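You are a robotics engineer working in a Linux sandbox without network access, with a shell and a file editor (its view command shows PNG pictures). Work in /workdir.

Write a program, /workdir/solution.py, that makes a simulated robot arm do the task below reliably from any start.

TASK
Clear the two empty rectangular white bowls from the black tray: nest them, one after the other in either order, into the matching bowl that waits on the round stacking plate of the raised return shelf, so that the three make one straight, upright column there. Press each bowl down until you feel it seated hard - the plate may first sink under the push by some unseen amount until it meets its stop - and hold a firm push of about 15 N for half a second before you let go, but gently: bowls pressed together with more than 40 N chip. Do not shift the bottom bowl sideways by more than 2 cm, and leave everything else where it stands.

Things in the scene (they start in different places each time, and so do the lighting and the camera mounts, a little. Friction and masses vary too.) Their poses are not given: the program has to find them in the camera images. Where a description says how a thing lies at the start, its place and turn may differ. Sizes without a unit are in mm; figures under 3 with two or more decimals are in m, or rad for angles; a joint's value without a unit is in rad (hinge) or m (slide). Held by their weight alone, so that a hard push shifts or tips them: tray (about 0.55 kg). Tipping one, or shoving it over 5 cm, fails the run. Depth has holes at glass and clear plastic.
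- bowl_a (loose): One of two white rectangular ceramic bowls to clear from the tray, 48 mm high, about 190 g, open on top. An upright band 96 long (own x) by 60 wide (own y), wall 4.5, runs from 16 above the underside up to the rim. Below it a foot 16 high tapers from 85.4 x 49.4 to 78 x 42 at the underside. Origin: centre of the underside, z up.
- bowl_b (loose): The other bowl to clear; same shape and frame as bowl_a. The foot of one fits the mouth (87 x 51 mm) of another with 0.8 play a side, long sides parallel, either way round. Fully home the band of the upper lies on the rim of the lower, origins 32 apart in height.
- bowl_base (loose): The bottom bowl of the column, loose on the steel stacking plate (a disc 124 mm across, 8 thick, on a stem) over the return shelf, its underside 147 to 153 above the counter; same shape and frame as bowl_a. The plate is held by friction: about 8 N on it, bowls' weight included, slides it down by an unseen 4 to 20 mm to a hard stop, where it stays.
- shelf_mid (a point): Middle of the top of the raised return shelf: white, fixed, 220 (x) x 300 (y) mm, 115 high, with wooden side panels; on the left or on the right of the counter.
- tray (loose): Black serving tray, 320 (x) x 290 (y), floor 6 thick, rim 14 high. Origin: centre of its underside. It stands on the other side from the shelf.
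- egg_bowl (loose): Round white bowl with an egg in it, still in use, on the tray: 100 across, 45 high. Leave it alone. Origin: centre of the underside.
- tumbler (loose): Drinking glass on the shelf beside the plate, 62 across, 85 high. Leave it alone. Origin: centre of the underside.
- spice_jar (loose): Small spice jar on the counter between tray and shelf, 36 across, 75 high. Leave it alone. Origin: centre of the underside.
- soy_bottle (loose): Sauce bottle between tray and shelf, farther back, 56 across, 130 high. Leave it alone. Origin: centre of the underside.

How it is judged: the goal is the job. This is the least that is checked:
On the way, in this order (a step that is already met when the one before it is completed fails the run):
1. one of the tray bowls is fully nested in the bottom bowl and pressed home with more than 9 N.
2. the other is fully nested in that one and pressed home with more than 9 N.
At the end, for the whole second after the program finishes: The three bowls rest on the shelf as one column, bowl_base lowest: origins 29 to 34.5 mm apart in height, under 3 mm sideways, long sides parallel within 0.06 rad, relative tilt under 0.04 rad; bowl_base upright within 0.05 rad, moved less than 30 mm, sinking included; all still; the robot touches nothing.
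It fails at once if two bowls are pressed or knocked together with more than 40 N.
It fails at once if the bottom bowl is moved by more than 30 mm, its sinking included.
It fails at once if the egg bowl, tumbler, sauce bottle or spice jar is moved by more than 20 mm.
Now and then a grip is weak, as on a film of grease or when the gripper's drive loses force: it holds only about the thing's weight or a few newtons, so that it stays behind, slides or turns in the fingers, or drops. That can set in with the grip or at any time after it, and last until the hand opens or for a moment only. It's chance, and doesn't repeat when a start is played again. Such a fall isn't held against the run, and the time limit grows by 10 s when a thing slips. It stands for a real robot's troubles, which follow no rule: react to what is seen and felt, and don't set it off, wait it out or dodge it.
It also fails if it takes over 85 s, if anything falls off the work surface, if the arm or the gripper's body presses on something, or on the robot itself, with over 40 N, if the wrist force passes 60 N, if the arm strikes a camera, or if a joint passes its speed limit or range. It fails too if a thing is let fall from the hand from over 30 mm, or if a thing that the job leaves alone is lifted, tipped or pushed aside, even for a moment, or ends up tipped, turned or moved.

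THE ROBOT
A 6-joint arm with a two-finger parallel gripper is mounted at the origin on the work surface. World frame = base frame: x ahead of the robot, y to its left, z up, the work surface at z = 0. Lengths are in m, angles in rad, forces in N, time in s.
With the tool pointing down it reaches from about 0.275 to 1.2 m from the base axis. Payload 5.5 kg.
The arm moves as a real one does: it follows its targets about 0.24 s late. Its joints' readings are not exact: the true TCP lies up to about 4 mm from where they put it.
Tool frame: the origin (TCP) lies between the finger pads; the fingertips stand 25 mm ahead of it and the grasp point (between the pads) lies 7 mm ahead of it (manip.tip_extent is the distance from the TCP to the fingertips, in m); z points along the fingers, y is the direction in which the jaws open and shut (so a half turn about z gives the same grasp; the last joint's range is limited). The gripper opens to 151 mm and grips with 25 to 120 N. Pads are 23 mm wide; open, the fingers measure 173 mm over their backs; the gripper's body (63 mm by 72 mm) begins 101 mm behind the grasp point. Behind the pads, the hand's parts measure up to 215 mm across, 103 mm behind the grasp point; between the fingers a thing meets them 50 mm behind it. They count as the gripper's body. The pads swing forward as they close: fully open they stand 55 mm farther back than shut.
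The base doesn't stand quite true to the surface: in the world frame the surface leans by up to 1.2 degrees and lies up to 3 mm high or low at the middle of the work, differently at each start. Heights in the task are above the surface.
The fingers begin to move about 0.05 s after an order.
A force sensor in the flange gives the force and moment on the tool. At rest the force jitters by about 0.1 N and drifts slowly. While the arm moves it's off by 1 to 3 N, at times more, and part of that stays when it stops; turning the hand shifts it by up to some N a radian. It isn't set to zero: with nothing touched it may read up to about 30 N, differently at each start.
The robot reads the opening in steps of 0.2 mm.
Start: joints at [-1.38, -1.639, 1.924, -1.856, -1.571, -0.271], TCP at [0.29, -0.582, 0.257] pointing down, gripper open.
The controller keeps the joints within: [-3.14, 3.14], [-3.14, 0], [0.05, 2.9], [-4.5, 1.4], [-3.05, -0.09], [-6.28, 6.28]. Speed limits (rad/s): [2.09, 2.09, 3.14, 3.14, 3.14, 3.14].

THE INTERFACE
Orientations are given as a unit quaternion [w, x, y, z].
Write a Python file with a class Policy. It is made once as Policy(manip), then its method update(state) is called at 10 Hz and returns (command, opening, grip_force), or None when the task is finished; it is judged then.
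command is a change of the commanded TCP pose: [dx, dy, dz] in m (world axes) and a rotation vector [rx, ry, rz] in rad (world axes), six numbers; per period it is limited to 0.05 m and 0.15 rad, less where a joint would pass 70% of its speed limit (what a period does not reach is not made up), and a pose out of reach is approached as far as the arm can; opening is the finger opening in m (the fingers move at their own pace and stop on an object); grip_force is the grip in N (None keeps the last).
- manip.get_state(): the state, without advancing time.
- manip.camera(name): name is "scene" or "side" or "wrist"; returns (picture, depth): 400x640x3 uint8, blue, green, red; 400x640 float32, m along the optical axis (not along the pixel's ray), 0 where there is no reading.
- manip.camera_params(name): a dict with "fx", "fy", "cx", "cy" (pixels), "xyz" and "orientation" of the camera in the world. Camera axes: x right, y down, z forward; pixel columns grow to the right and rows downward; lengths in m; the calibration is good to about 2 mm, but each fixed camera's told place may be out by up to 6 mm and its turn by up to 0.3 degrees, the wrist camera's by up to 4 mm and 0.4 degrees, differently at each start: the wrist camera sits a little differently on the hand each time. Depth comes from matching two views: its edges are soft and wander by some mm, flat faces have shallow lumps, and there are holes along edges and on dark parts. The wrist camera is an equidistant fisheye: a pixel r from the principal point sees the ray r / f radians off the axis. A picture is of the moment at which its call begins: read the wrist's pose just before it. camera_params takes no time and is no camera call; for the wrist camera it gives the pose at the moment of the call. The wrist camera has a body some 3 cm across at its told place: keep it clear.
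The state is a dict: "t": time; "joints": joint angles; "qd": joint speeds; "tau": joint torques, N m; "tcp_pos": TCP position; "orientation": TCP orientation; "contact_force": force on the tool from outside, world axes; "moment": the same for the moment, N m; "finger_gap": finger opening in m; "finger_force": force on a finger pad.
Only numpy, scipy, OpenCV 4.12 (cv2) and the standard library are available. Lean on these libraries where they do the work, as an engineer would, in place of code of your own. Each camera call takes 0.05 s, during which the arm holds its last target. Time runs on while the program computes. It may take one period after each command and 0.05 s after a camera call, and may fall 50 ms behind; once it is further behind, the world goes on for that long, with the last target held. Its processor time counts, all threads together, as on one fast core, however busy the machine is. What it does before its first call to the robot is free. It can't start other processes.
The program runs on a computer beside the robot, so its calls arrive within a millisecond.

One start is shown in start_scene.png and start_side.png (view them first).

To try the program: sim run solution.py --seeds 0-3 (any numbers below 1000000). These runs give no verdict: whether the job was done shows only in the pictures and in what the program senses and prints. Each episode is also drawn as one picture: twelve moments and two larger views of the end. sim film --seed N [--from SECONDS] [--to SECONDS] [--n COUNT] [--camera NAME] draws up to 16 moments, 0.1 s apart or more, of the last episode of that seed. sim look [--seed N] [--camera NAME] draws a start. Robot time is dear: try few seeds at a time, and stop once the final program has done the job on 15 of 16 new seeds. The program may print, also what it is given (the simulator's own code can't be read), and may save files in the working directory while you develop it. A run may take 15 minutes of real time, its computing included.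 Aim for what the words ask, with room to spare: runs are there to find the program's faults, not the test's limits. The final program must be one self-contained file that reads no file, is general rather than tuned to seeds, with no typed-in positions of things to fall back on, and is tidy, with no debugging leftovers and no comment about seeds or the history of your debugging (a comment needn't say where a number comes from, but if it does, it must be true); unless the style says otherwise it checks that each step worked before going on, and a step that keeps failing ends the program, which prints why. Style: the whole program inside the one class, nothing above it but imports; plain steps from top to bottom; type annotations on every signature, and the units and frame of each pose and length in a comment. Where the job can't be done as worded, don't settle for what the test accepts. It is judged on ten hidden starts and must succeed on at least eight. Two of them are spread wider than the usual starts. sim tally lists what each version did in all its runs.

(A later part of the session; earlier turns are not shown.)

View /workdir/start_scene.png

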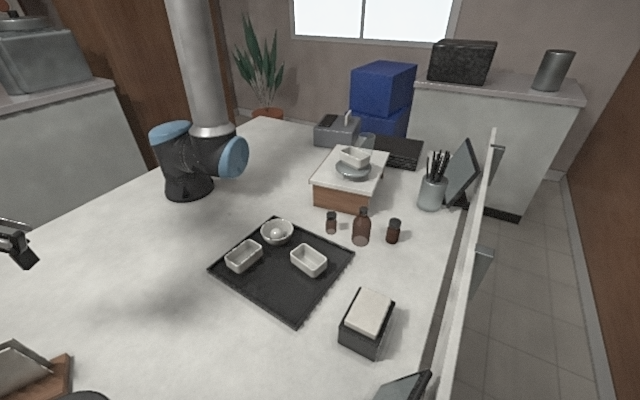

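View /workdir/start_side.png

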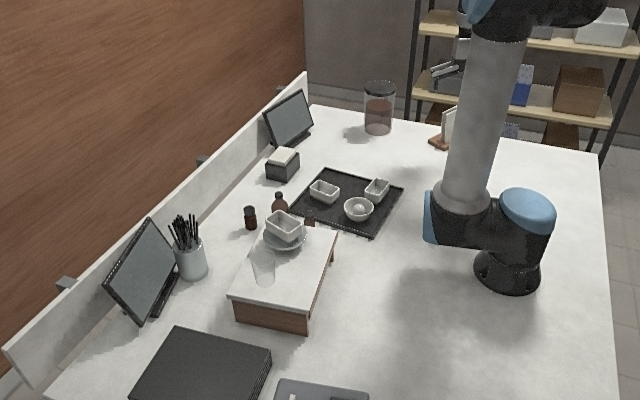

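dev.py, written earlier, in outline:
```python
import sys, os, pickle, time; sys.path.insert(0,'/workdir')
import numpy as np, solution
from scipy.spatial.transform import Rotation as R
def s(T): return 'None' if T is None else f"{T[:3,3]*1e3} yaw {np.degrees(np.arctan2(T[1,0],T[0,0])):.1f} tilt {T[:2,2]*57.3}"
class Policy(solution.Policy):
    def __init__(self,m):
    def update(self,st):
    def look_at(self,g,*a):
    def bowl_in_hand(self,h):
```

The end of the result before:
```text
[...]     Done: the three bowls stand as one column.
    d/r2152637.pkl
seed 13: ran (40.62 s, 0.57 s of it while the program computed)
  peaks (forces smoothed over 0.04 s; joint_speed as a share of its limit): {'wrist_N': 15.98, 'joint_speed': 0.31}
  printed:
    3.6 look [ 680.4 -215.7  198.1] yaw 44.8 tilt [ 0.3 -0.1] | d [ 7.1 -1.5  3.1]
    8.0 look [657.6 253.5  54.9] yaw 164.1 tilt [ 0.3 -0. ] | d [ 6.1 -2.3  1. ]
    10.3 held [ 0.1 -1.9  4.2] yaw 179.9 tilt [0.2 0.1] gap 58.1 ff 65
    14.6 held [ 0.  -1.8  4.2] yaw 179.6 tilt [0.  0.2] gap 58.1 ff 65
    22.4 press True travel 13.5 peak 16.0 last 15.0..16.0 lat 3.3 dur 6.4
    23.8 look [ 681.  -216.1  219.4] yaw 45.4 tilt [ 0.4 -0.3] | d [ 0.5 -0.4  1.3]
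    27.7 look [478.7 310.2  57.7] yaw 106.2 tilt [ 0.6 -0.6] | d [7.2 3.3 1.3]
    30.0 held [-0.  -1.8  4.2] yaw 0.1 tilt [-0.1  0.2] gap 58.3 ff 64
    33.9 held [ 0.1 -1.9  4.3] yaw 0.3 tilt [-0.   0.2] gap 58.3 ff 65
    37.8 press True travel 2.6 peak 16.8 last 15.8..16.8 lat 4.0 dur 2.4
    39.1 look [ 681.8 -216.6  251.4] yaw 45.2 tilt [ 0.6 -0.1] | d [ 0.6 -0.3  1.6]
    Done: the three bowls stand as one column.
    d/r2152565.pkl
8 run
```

```bash
cd /workdir; cat > drop.py <<'E'
import sys; sys.path.insert(0,'/workdir')
import dev, numpy as np
class Policy(dev.Policy):
    def carry(self,held):
        g=super().carry(held);cs=[]
        n=int(np.random.default_rng().integers(5,33))
        for i,c in enumerate(g):
            if i==n: self.opening=.0605;print('DROP',i,self.state['tcp_pos']*1e3)
            yield c
        self.opening=.08
        yield from self.wait(10)
        raise RuntimeError('end')
E
sim run drop.py --seeds 14-21 | grep -E 'seed.*:|DROP|pkl|WEAK' | tee o.txt; cat > v2.py <<'E'
import re,pickle,cv2,numpy as np
fs=re.findall(r'd/r\d+.pkl',open('o.txt').read());ims=[]
for f in fs:
    o=pickle.load(open(f,'rb'))[1][-1][1];ims.append(np.hstack([o['scene'][0][0][80:,100:500],o['side'][0][0][80:,100:500]]))
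if len(ims)%2: ims.append(ims[0]*0)
cv2.imwrite('a.png',np.vstack([np.hstack(ims[i:i+2]) for i in range(0,len(ims),2)]))
E
python3 v2.py
```

View /workdir/a.png

```text
seed 14: ran (19.51 s, 0.41 s of it while the program computed)
    8.4 WEAK=True ff=15.3 at [564.2 141.4  47.8]
    12.8 WEAK=False ff=65.0 at [549.7 155.9  47.9]
    DROP 12 [549.  152.7 275.9]
    d/r2153239.pkl
seed 15: ran (18.68 s, 0.48 s of it while the program computed)
    DROP 26 [613.2 142.9 280.5]
    d/r2153156.pkl
seed 16: ran (14.92 s, 0.42 s of it while the program computed)
    DROP 7 [528.5 183.3 204.7]
    d/r2153131.pkl
seed 17: ran (17.97 s, 0.47 s of it while the program computed)
    DROP 13 [ 576.  -263.8  276.8]
    d/r2153138.pkl
seed 18: ran (13.89 s, 0.39 s of it while the program computed)
    DROP 26 [ 540.5 -135.3  264.7]
    d/r2153321.pkl
seed 19: ran (15.87 s, 0.57 s of it while the program computed)
    DROP 27 [570.7 -43.  279.8]
    d/r2153377.pkl
seed 20: ran (16.1 s, 0.5 s of it while the program computed)
    DROP 23 [596.9  42.  281.6]
    d/r2153383.pkl
seed 21: ran (17.4 s, 0.3 s of it while the program computed)
    DROP 20 [500.1 -27.  281.9]
    d/r2153454.pkl
seed 14 drawn, picture: /workdir/pics/film_28_14.png
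seed 15 drawn, picture: /workdir/pics/film_28_15.png
seed 16 drawn, picture: /workdir/pics/film_28_16.png
seed 17 drawn, picture: /workdir/pics/film_28_17.png
seed 18 drawn, picture: /workdir/pics/film_28_18.png
seed 19 drawn, picture: /workdir/pics/film_28_19.png
seed 20 drawn, picture: /workdir/pics/film_28_20.png
seed 21 drawn, picture: /workdir/pics/film_28_21.png
```

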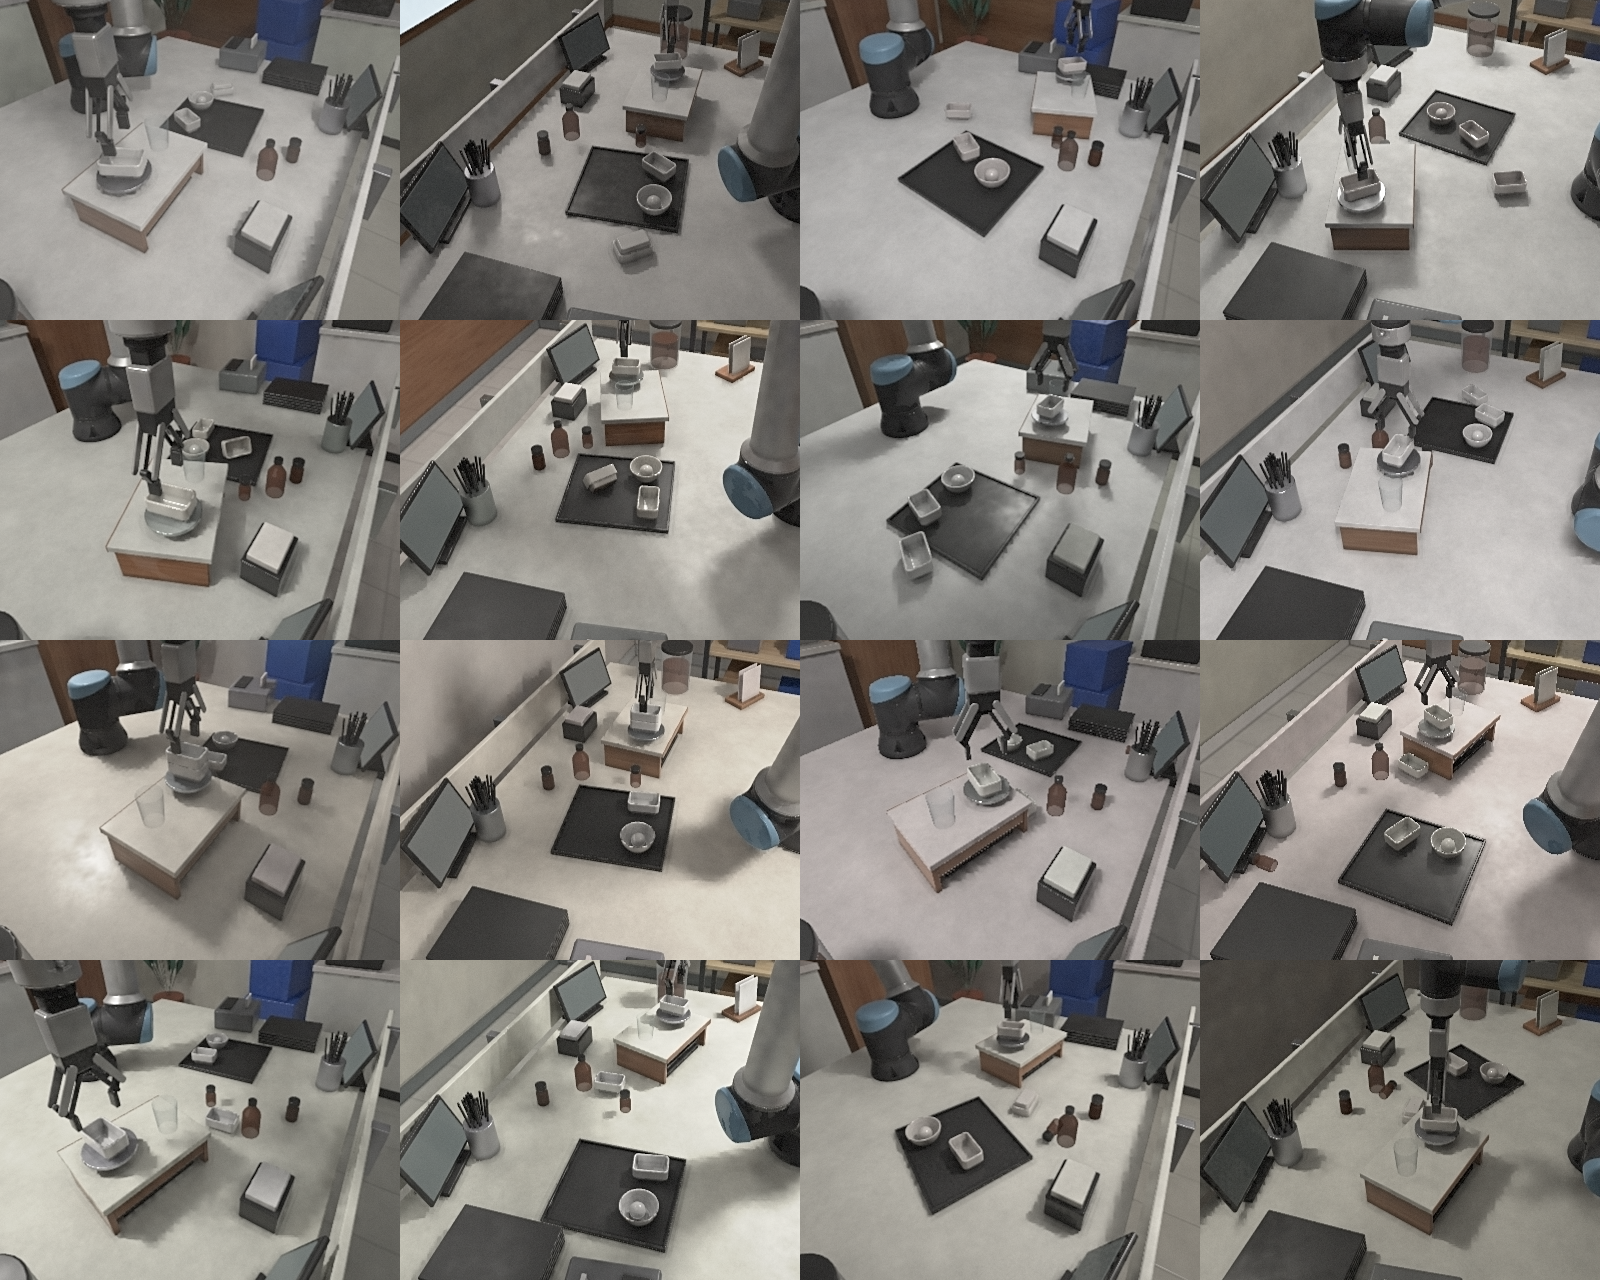

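```bash
cd /workdir; sim film --seed 14 --from 8.0 --to 11 --n 16 --camera wrist; python3 -c "
import pickle,numpy as np
np.set_printoptions(precision=1,suppress=True,linewidth=170)
t=pickle.load(open('d/r2153239.pkl','rb'))[0];t=t[(t[:,0]>7.8)&(t[:,0]<11.2)];print(t*[1,1e3,1e3,1e3,1,1,1,1e3,1,1e3])"; ls pics | tail -30 | tr '\n' ' '
```

```text
picture: /workdir/pics/part_0_14.png
[[  7.8 563.9 141.4  48.2   5.8   4.3  -2.5  82.    0.   82. ]
 [  7.9 563.9 141.4  47.8   5.6   4.3  -2.   82.    0.   82. ]
 [  8.  563.9 141.4  47.7   5.8   4.5  -2.1  75.6   0.   48. ]
 [  8.1 563.9 141.4  47.6   4.1   7.4   2.4  59.8   5.2  48. ]
 [  8.2 564.5 141.4  48.    5.2   4.2   4.9  58.3  65.6  48. ]
 [  8.3 564.5 141.4  48.    6.4   4.3   2.7  58.3  65.4  48. ]
 [  8.4 564.2 141.4  47.8   5.9   4.4  -1.5  59.6  15.3  48. ]
 [  8.5 564.  141.4  47.8   6.2   4.4  -2.8  59.8   8.8  48. ]
 [  8.6 563.7 141.4  49.6   5.9   4.5  -3.8  59.8   8.2  48. ]
 [  8.7 563.6 141.5  55.5   6.2   4.5  -2.8  59.8   7.   48. ]
 [  8.8 563.8 141.5  62.8   5.6   4.4  -2.4  59.8   5.6  48. ]
 [  8.9 563.9 141.5  67.9   5.5   4.4  -3.2  59.6   8.3  48. ]
 [  9.1 563.8 141.5  71.2   6.    4.5  -2.8  59.    8.5  48. ]
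 [  9.2 563.8 141.5  71.5   6.1   4.1  -2.2  48.1   0.   48. ]
 [  9.3 563.9 141.5  70.4   6.2   3.9  -1.6  47.9   0.3  48. ]
 [  9.4 563.9 141.5  67.5   6.    3.7  -2.1  47.9   0.3  48. ]
 [  9.5 563.9 141.5  63.3   6.2   4.3  -1.8  47.9   0.   48. ]
 [  9.6 563.9 141.4  58.6   5.6   4.7  -2.3  47.9   0.   48. ]
 [  9.7 563.9 141.4  54.2   5.9   4.3  -2.   47.9   0.   48. ]
 [  9.8 563.9 141.4  51.    6.9   1.9  -0.8  54.3   0.5  69.9]
 [  9.9 563.9 141.4  49.1   5.9   4.4  -2.5  69.2   0.   69.9]
 [ 10.  563.9 141.4  48.2   5.3   4.1  -2.5  69.9   0.   69.9]
 [ 10.1 563.9 141.4  47.8   5.8   4.9  -2.3  69.9   0.   69.9]
 [ 10.2 563.7 141.4  47.9   6.1   4.4  -3.8  69.9   0.2  69.9]
 [ 10.3 563.5 141.4  53.2   6.1   4.1  -4.9  69.9   0.2  69.9]
 [ 10.4 563.8 141.4  68.3   5.2   4.3  -3.4  69.9   0.   69.9]
 [ 10.5 564.5 141.4  87.3   5.4   5.   -1.7  69.9   0.   69.9]
 [ 10.6 564.8 141.4 100.6   5.6   4.4  -0.9  69.9   0.   69.9]
 [ 10.7 564.4 141.4 107.3   5.9   4.6  -2.2  69.9   0.   69.9]
 [ 10.8 564.2 141.4 110.3   5.8   4.7  -2.7  69.9   0.   69.9]
 [ 10.9 564.  141.4 111.6   5.8   4.5  -2.9  69.9   0.   69.9]
 [ 11.  563.9 141.4 112.1   6.3   4.4  -2.4  69.9   0.   69.9]
 [ 11.1 563.8 141.4 112.3   6.1   4.7  -2.3  76.3   0.   82. ]]
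film_12_2.png film_12_3.png film_12_4.png film_12_5.png film_20_10.png film_20_11.png film_20_12.png film_20_13.png film_20_6.png film_20_7.png film_20_8.png film_20_9.png film_28_14.png film_28_15.png film_28_16.png film_28_17.png film_28_18.png film_28_19.png film_28_20.png film_28_21.png film_7_0.png film_8_1.png part_0_14.png
```

View /workdir/pics/part_0_14.png

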